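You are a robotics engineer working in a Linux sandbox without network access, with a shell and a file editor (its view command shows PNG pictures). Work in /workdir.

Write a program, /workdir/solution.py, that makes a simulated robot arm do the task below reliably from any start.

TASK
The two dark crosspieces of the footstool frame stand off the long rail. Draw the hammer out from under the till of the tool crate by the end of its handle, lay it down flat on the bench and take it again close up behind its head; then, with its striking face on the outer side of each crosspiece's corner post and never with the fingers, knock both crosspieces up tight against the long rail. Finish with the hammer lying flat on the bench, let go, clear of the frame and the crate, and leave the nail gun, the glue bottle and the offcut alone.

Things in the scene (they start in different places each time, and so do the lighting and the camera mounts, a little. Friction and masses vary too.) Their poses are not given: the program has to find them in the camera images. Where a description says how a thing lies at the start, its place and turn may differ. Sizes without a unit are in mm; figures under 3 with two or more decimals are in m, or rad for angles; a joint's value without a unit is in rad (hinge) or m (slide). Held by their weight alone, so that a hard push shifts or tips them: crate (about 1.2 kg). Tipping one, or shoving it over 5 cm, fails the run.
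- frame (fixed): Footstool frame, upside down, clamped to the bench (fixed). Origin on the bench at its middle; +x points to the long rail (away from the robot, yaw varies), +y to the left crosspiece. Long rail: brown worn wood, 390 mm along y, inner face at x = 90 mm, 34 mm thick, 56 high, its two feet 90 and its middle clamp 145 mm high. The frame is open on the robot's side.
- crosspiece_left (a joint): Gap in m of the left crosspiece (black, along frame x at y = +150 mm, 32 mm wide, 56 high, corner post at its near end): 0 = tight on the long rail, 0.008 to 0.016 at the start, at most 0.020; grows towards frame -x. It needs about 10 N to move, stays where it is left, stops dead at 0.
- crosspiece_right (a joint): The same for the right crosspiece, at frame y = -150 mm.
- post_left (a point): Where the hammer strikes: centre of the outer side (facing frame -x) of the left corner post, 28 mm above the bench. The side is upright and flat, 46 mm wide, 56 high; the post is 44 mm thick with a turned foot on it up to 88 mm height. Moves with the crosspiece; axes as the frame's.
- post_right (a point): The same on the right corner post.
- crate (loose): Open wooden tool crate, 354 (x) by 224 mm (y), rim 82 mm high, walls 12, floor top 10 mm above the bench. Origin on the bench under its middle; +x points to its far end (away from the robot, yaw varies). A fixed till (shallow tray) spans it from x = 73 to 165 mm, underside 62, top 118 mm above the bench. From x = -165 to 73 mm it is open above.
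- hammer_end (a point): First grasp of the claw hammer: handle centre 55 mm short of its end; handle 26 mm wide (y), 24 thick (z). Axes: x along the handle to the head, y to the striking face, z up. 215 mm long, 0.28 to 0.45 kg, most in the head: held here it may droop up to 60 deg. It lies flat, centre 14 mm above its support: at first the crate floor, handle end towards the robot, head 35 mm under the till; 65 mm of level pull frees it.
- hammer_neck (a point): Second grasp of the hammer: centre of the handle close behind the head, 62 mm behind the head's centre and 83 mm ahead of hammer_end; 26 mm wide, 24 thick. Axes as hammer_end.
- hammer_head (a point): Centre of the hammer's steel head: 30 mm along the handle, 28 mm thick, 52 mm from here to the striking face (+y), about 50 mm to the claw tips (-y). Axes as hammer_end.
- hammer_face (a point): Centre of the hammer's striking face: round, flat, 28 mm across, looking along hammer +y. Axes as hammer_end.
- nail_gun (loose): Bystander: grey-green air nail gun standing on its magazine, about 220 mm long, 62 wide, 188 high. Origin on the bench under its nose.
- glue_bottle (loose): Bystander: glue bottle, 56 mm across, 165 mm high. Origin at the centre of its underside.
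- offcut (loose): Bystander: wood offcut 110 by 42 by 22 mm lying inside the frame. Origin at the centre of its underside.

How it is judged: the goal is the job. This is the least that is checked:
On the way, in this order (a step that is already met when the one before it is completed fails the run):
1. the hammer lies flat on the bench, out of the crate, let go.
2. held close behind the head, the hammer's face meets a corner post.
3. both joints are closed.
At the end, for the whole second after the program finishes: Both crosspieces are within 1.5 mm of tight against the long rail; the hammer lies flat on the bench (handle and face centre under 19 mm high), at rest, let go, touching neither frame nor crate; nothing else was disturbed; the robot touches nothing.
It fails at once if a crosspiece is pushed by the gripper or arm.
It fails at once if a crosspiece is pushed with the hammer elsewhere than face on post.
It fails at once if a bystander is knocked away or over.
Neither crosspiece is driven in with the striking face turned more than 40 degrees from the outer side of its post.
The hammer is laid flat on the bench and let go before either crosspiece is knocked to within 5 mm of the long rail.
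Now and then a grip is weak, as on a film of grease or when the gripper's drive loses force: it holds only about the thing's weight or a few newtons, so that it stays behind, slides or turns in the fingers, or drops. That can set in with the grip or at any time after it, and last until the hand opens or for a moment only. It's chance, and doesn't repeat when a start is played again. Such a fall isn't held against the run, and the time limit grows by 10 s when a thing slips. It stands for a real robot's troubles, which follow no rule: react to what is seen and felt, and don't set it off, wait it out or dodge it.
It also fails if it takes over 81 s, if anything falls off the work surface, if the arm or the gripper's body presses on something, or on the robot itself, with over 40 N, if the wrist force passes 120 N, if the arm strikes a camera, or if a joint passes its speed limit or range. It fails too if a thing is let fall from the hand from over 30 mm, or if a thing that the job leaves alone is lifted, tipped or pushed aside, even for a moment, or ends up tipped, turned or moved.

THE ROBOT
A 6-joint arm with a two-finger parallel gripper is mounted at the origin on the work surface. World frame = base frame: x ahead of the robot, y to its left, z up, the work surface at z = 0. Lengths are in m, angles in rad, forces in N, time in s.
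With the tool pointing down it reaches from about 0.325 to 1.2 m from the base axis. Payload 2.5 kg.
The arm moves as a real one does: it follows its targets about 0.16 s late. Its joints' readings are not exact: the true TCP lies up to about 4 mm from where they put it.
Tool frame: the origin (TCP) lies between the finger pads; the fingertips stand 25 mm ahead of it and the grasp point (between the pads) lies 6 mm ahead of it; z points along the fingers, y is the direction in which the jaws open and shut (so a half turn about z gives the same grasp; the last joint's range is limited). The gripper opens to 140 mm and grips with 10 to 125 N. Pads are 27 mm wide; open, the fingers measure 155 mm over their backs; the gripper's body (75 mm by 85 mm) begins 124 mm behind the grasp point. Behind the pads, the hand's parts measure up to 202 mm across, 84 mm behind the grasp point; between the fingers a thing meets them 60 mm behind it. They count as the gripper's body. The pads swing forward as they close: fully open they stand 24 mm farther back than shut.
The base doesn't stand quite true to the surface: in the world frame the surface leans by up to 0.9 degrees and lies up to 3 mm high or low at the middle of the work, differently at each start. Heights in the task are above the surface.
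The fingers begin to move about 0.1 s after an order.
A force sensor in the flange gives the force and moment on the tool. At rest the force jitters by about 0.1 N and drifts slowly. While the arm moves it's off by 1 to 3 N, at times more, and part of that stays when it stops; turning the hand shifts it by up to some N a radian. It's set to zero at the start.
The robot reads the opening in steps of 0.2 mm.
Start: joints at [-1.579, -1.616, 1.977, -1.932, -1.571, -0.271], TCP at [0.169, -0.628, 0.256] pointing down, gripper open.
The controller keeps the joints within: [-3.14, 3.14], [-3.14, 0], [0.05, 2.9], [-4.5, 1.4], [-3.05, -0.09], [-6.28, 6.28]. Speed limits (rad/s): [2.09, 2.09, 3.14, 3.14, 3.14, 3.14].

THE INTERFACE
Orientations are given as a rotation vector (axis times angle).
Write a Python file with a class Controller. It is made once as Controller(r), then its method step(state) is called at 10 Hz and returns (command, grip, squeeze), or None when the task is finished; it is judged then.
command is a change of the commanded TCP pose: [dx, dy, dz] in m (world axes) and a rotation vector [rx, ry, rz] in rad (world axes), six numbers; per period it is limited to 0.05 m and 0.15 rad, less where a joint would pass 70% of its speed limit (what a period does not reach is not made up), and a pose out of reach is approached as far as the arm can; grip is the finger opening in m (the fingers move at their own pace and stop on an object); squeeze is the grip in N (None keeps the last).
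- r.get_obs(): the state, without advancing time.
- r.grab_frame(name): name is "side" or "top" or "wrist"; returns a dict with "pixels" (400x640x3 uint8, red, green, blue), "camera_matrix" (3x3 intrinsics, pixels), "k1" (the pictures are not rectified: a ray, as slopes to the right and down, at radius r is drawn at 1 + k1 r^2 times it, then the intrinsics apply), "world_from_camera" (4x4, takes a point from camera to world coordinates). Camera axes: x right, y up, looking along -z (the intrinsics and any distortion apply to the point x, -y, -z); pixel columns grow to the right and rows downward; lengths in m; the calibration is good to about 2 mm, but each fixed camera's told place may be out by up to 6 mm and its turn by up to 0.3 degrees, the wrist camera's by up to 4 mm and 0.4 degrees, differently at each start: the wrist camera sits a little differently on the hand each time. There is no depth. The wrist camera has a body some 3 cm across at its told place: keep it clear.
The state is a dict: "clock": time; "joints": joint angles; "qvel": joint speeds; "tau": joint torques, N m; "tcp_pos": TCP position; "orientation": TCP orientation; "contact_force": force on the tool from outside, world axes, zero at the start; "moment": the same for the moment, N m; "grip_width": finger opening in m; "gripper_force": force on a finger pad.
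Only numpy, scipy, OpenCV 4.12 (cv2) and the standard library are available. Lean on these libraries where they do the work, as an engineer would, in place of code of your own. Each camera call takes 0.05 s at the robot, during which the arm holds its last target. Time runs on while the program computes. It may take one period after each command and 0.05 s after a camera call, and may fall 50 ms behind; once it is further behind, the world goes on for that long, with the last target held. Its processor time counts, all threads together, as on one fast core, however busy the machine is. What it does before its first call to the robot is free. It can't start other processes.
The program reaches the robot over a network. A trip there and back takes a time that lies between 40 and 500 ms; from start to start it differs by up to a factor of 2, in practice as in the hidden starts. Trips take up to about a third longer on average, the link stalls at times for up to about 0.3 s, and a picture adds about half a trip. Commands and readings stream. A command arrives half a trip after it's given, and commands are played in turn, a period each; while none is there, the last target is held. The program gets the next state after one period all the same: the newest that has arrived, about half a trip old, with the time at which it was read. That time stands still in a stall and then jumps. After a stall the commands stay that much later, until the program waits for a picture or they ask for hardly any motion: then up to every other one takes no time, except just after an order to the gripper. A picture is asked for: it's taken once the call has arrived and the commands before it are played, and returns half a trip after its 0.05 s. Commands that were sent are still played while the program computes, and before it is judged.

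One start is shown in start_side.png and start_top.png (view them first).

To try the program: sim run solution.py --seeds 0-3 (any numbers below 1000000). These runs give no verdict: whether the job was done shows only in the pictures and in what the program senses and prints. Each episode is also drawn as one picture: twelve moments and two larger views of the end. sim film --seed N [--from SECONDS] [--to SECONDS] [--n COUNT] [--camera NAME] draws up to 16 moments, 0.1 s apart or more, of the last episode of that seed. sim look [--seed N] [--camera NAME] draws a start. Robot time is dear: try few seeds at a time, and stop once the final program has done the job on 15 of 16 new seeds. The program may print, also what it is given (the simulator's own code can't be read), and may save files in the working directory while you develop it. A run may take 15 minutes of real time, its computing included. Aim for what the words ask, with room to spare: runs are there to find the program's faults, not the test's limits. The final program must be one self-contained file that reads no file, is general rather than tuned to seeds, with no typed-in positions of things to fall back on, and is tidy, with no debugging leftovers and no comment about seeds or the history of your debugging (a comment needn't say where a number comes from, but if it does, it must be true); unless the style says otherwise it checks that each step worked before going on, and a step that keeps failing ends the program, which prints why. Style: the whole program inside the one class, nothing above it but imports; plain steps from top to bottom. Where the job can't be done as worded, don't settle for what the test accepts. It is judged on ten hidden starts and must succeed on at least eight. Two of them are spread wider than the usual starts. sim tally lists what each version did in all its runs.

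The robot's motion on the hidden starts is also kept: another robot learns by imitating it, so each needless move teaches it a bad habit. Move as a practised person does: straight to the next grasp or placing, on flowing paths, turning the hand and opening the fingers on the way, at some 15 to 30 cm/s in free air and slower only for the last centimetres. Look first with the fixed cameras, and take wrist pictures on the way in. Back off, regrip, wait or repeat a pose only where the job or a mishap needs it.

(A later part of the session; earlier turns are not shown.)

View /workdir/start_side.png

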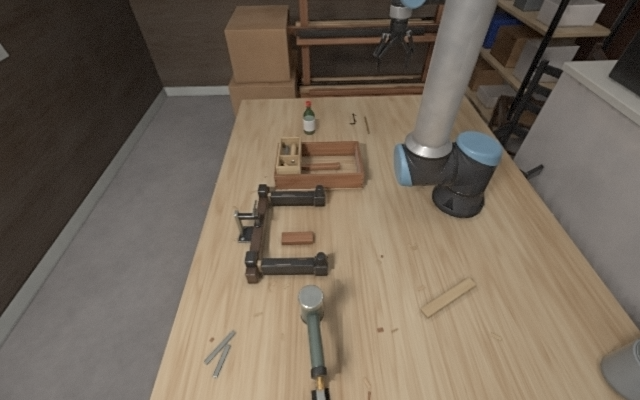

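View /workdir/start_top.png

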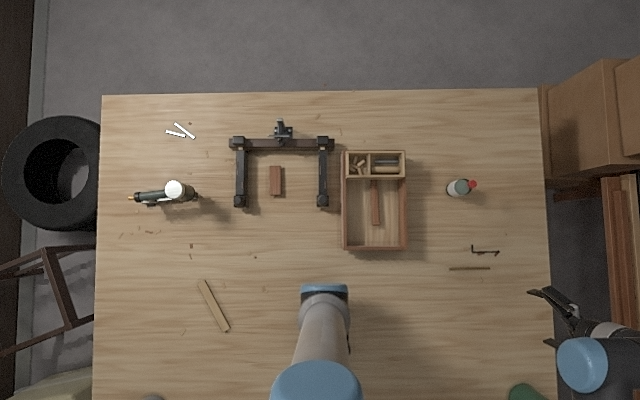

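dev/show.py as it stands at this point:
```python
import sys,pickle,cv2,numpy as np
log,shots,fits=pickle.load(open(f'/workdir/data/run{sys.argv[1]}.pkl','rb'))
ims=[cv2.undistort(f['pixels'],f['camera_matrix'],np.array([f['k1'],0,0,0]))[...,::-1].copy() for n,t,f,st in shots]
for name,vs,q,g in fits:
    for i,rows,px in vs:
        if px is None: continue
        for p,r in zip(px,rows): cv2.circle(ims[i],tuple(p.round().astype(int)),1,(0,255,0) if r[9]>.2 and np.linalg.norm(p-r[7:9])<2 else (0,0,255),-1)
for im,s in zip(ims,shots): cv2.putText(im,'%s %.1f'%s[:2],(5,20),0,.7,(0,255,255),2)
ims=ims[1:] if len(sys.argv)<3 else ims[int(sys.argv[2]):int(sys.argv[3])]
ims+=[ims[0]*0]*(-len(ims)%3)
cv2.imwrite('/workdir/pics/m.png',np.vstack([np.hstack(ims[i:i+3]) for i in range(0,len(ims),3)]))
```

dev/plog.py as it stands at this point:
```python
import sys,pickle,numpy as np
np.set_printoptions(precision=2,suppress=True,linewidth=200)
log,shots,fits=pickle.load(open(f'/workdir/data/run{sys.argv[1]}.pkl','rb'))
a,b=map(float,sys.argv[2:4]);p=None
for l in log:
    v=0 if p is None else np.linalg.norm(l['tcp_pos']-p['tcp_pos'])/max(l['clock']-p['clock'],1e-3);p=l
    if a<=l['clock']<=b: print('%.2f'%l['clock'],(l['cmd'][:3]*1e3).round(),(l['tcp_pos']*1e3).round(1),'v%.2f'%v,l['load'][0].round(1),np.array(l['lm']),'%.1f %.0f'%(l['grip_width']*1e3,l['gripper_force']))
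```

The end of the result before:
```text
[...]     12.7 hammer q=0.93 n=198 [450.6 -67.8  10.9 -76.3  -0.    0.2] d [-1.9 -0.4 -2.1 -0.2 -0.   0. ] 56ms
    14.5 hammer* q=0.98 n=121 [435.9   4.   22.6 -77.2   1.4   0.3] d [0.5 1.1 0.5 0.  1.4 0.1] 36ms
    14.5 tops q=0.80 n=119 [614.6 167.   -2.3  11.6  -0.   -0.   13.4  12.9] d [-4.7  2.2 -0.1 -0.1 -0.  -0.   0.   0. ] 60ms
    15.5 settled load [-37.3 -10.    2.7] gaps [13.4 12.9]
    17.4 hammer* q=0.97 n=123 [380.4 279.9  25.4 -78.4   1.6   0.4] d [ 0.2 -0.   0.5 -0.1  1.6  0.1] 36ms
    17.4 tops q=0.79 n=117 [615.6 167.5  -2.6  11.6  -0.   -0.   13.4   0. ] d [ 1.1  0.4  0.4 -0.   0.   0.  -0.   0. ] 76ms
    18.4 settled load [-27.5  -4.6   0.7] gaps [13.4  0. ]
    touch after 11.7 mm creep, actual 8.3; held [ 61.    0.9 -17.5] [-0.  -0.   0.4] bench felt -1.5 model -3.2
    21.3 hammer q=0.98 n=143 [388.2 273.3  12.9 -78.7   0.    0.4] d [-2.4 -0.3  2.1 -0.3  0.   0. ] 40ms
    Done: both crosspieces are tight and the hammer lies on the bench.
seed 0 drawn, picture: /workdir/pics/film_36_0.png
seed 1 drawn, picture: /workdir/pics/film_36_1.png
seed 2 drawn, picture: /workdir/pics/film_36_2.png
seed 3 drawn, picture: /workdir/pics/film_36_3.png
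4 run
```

```bash
cd /workdir; python3 dev/show.py 2 6 21; cp pics/m.png pics/m2.png; python3 dev/plog.py 2 13.3 15.3; echo;python3 dev/plog.py 2 20.5 23; python3 dev/plog.py 1 7.5 10;  python3 dev/plog.py 1 17.5 21; python3 dev/show.py 1 5 17
```

View /workdir/pics/m2.png

View /workdir/pics/m.png

```text
13.31 [468. -53. 155.] [468.4 -53.1 155.7] v0.00 [-0.4 -0.4  0.3] [0.44] 34.1 0
13.41 [468. -53. 159.] [468.5 -53.2 155.7] v0.00 [-0.5 -1.4  1.6] [-0.38] 21.3 122
13.51 [468. -53. 167.] [468.5 -53.2 155.7] v0.00 [-0.6 -1.   2.1] [-0.31] 21.3 122
13.61 [468. -53. 159.] [468.4 -53.2 156.4] v0.01 [ 0.1 -1.6 -2.3] [-0.17] 21.3 122
13.71 [468. -53. 159.] [468.1 -52.9 159.7] v0.03 [-1.  -0.9 -4.5] [-0.17] 21.3 122
13.81 [468. -53. 159.] [468.5 -53.1 162. ] v0.02 [ 0.5 -0.6 -2.8] [-0.17] 21.3 122
13.91 [468. -53. 160.] [468.2 -53.  159.9] v0.02 [ 0.1 -0.5 -4.1] [-0.17] 21.3 122
14.01 [468. -53. 161.] [468.2 -52.9 158.9] v0.01 [-0.3 -0.6 -4.2] [-0.17] 21.3 122
14.25 [468. -53. 158.] [468.  -52.8 159.5] v0.00 [ 0.5 -0.3 -3.8] [-0.17] 21.3 122
14.35 [468. -53. 156.] [467.9 -52.8 159.8] v0.00 [ 0.  -0.3 -3.8] [-0.17] 21.3 122
14.45 [468. -49. 152.] [467.9 -52.7 159.5] v0.00 [ 0.2 -0.4 -3.5] [-0.17] 21.3 122
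14.55 [469. -44. 146.] [467.9 -52.7 157.9] v0.02 [-0.3 -0.4 -3.6] [-0.17] 21.6 116
14.65 [469. -39. 140.] [468.2 -52.1 155.6] v0.02 [-0.8 -6.2  5.6] [-0.17] 21.6 116
14.75 [469. -39. 144.] [469.3 -50.2 153. ] v0.03 [ -3.9 -15.1  18.2] [-0.17] 21.6 117
14.85 [469. -39. 144.] [470.3 -46.  148.7] v0.06 [ -0.9 -12.7  20.4] [-0.17] 21.6 117
14.95 [469. -39. 144.] [470.1 -42.  145.4] v0.05 [ 0.2 -0.  -0.3] [-0.17] 29.5 0
15.05 [469. -39. 144.] [468.9 -39.4 144.2] v0.03 [-0.2 -0.2  0.3] [-0.17] 54.4 0
15.15 [469. -39. 144.] [468.9 -38.9 144.4] v0.01 [-0.7 -0.4  0.4] [-0.17] 60.0 0
15.25 [469. -39. 148.] [468.9 -38.8 144.4] v0.00 [-0.5 -0.6 -0.1] [-0.17] 60.0 0

20.55 [ 470. -104.  190.] [ 469.9 -104.2  185.5] v0.15 [ 0.5 -0.5 -3.6] [] 22.5 122
20.65 [ 470. -104.  190.] [ 469.5 -104.   190.6] v0.05 [-0.3  0.7 -4.2] [] 22.5 122
20.75 [ 470. -104.  190.] [ 469.8 -104.2  193.5] v0.03 [-0.  -0.4 -2.7] [] 22.5 122
20.85 [ 470. -104.  191.] [ 469.5 -104.   191. ] v0.02 [-0.2 -0.7 -4.1] [] 22.5 122
20.94 [ 469. -104.  192.] [ 469.4 -103.9  189.9] v0.01 [-0.3 -0.3 -3.7] [] 22.5 122
21.18 [ 469. -104.  188.] [ 469.3 -103.8  190.5] v0.00 [-0.3 -0.1 -3.5] [] 22.5 122
21.28 [ 469. -104.  179.] [ 469.2 -103.8  190.9] v0.00 [-0.4 -0.  -3.9] [] 22.5 122
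21.38 [ 469. -104.  165.] [ 469.3 -103.8  190.4] v0.01 [ 0.2 -0.2 -3.5] [] 22.5 122
21.48 [ 469. -104.  151.] [ 469.4 -103.9  186.3] v0.04 [-0.3 -0.7 -2.2] [] 22.5 122
21.58 [ 469. -104.  137.] [ 469.4 -103.9  177.8] v0.09 [-0.6 -0.7 -2.9] [] 22.5 122
21.68 [ 469. -104.  123.] [ 469.4 -103.9  165.8] v0.12 [-1.  -0.6 -2.1] [] 22.5 122
21.78 [ 469. -104.  110.] [ 469.4 -103.9  152.5] v0.13 [ 0.2 -1.2 -3.3] [] 22.5 122
21.88 [ 469. -104.  101.] [ 469.4 -103.9  138.7] v0.14 [ 0.5 -2.3 -2.3] [] 22.5 122
21.98 [ 469. -104.   98.] [ 469.3 -103.8  124.9] v0.14 [ 0.4 -1.2 -3.7] [] 22.5 122
22.08 [ 470. -100.   93.] [ 469.2 -103.8  112.6] v0.12 [ 0.6 -0.7 -3.6] [] 22.5 122
22.18 [470. -95.  86.] [ 469.1 -103.8  104. ] v0.09 [-1.4 -3.5 -0.3] [] 22.6 117
22.28 [470. -91.  79.] [ 469.6 -103.2   98.8] v0.05 [-0.6 -7.9  3.8] [] 22.6 119
22.38 [470. -88.  72.] [ 470.  -100.3   93.5] v0.06 [ 0.9 -8.3  4.4] [] 22.6 120
22.48 [470. -88.  76.] [471.9 -98.8  89.6] v0.05 [-18.1 -31.7  69.3] [] 23.0 116
7.56 [ 371. -103.  146.] [ 356.3 -172.4  145.6] v0.21 [-0.2 -0.7 -3.8] [0.44] 19.8 122
7.66 [ 366. -124.  146.] [ 360.3 -151.4  145.5] v0.21 [-1.3 -1.  -3. ] [0.44] 23.5 52
7.75 [ 366. -124.  146.] [ 364.5 -131.9  145.5] v0.22 [-0.2 -1.6 -2.3] [0.44] 23.5 52
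7.86 [ 366. -124.  146.] [ 367.5 -117.   145.4] v0.14 [ 0.9  4.1 -4.1] [0.44] 23.5 52
7.96 [ 366. -124.  146.] [ 366.5 -120.2  145.4] v0.03 [ 1.   0.  -3.3] [0.44] 23.5 52
8.06 [ 366. -124.  146.] [ 365.8 -122.8  145.5] v0.03 [-0.3  1.1 -3.4] [0.44] 23.5 52
8.16 [ 366. -124.  145.] [ 365.6 -123.7  145.5] v0.01 [ 0.8  1.2 -3.5] [0.44] 23.5 52
8.26 [ 365. -123.  145.] [ 365.5 -124.   145.4] v0.00 [ 0.3  0.9 -3.5] [0.44] 23.5 52
8.53 [ 365. -123.  141.] [ 365.3 -123.5  145.1] v0.00 [ 0.1  1.  -3.6] [0.44] 23.5 52
8.62 [ 365. -123.  133.] [ 365.3 -123.3  145. ] v0.00 [ 0.3  0.7 -3.3] [0.44] 23.5 52
8.72 [ 365. -123.  119.] [ 365.3 -123.1  144.2] v0.01 [ 0.2  0.8 -3.3] [0.44] 23.5 52
8.82 [ 365. -123.  100.] [ 365.3 -123.1  141.2] v0.03 [ 0.1 -0.2 -2.2] [0.44] 23.5 52
8.93 [ 365. -123.   82.] [ 365.4 -123.1  132.8] v0.08 [-0.1  0.6 -3. ] [0.44] 23.5 52
9.02 [ 365. -123.   67.] [ 365.5 -123.3  121.5] v0.12 [-0.  -0.8 -3.1] [0.44] 23.5 52
9.12 [ 365. -123.   71.] [ 366.6 -124.3  105.4] v0.15 [-4.5 12.  33.9] [0.44] 23.5 57
9.22 [ 365. -123.   71.] [ 367.2 -124.2   88.9] v0.17 [-0.8 24.8 49.6] [0.44] 21.0 127
9.32 [ 365. -123.   71.] [ 367.2 -124.    77.1] v0.12 [2.1 5.3 7.8] [0.44] 25.3 25
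9.42 [ 365. -123.   71.] [ 365.4 -123.1   72.5] v0.06 [ 0.   0.5 -0.5] [0.44] 47.6 0
9.53 [ 365. -123.   71.] [ 365.4 -123.1   71.6] v0.01 [0.5 0.1 0.4] [0.44] 60.0 0
9.62 [ 365. -123.   75.] [ 365.5 -123.3   71.5] v0.00 [-6.5 -6.7  1.5] [0.44] 60.0 0
9.72 [ 365. -123.   84.] [ 365.4 -123.3   71.4] v0.00 [5.7 4.8 0.8] [0.44] 60.0 0
9.82 [ 365. -123.   99.] [ 365.4 -123.1   72. ] v0.01 [0.3 0.4 0.2] [0.44] 60.0 0
9.92 [ 365. -123.  118.] [ 365.3 -123.1   75.1] v0.03 [-0.1  0.4 -1.1] [0.44] 60.0 0
17.56 [422.  23. 138.] [422.   22.1 170.2] v0.04 [ 0.   0.6 -2.6] [] 22.0 121
17.66 [422.  23. 125.] [422.   23.4 163.2] v0.07 [-0.5  0.7 -3.1] [] 22.0 121
17.76 [422.  23. 112.] [421.9  23.3 153.3] v0.10 [-0.   0.8 -2.5] [] 22.0 121
17.85 [422.  23. 100.] [421.7  22.9 142.4] v0.12 [ 1.   0.4 -3.2] [] 22.0 121
17.96 [422.  23.  92.] [421.6  22.7 128.5] v0.13 [ 0.2  0.7 -4. ] [] 22.0 121
18.06 [422.  23.  89.] [421.6  22.6 115.6] v0.13 [ 1.   0.7 -3.3] [] 22.0 121
18.16 [421.  25.  84.] [421.4  22.7 103.9] v0.12 [ 0.   0.4 -3.5] [] 22.0 121
18.26 [421.  28.  77.] [421.3  22.7  95.4] v0.08 [ 1.1  0.4 -3.8] [] 22.3 115
18.36 [420.  31.  70.] [421.3  23.2  89.9] v0.06 [ 0.2  0.1 -3. ] [] 22.3 115
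18.45 [419.  33.  63.] [421.1  24.9  85. ] v0.06 [-0.4  0.1 -2.9] [] 22.3 115
18.56 [419.  34.  56.] [420.5  27.6  78.3] v0.07 [ 0.  -0.3 -3.4] [] 22.3 115
18.66 [419.  34.  60.] [420.5  29.8  72.2] v0.07 [-2.8 -1.6 17.3] [] 22.3 115
18.75 [419.  34.  60.] [420.8  31.3  66.5] v0.06 [-3.2  5.  23.2] [] 22.3 115
18.86 [419.  34.  60.] [420.3  32.8  60.9] v0.05 [ 2.1 -1.   1.5] [] 26.4 1
18.96 [420.  31.  58.] [419.   33.7  59.4] v0.02 [ 0.7 -0.5  0.4] [] 51.0 0
19.06 [423.  24.  55.] [419.   33.9  59.6] v0.00 [ 0.5 -0.4  0.3] [] 60.0 0
19.16 [425.  20.  53.] [419.3  33.3  59.3] v0.01 [-0.2 -0.1  0.5] [] 60.0 0
19.26 [426.  17.  52.] [420.5  30.5  58.1] v0.03 [0.7 0.4 0.1] [] 60.0 0
19.52 [427.  18.  48.] [424.6  20.9  53.7] v0.04 [ 0.1 -0.2 -0.3] [] 60.0 0
19.62 [427.  20.  40.] [425.1  19.6  53.1] v0.02 [-0.4  0.8  0.3] [] 60.0 0
19.73 [427.  22.  34.] [426.   18.2  51.6] v0.02 [-0.3  0.5  0.2] [] 60.0 0
19.82 [427.  22.  31.] [426.6  18.6  47.8] v0.04 [ 0.6 -0.4  0.9] [] 60.0 0
19.93 [427.  22.  31.] [426.9  19.9  41.9] v0.06 [-0.   0.1 -0.2] [] 60.0 0
20.02 [427.  22.  31.] [427.1  21.2  36.4] v0.06 [-0.1  0.5 -0.1] [] 60.0 0
20.12 [427.  22.  31.] [427.1  21.9  33.1] v0.03 [0.1 0.8 0.2] [] 60.0 0
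20.23 [427.  22.  31.] [427.2  22.1  31.9] v0.01 [0.1 0.4 0.6] [] 60.0 0
20.32 [427.  22.  31.] [427.3  22.2  31.5] v0.00 [0.2 0.2 0. ] [] 57.7 0
20.43 [427.  22.  31.] [427.3  22.2  31.4] v0.00 [-11.3  -2.8   8.1] [] 33.6 5
20.52 [428.  21.  35.] [428.2  21.9  32.1] v0.01 [ 0.4  0.6 11.7] [] 20.3 122
20.62 [429.  17.  42.] [428.2  21.9  32.1] v0.00 [ 0.   0.5 12.5] [] 20.3 122
20.73 [428.  21.  35.] [427.8  21.9  32.3] v0.01 [ 0.2 -0.4 -1.2] [] 21.8 94
20.82 [428.  21.  35.] [427.4  21.1  34.8] v0.03 [ 0.5  1.  -1.7] [] 25.4 13
20.93 [428.  21.  35.] [428.2  19.5  38.2] v0.04 [-0.3 -0.   0.1] [] 25.4 12
```

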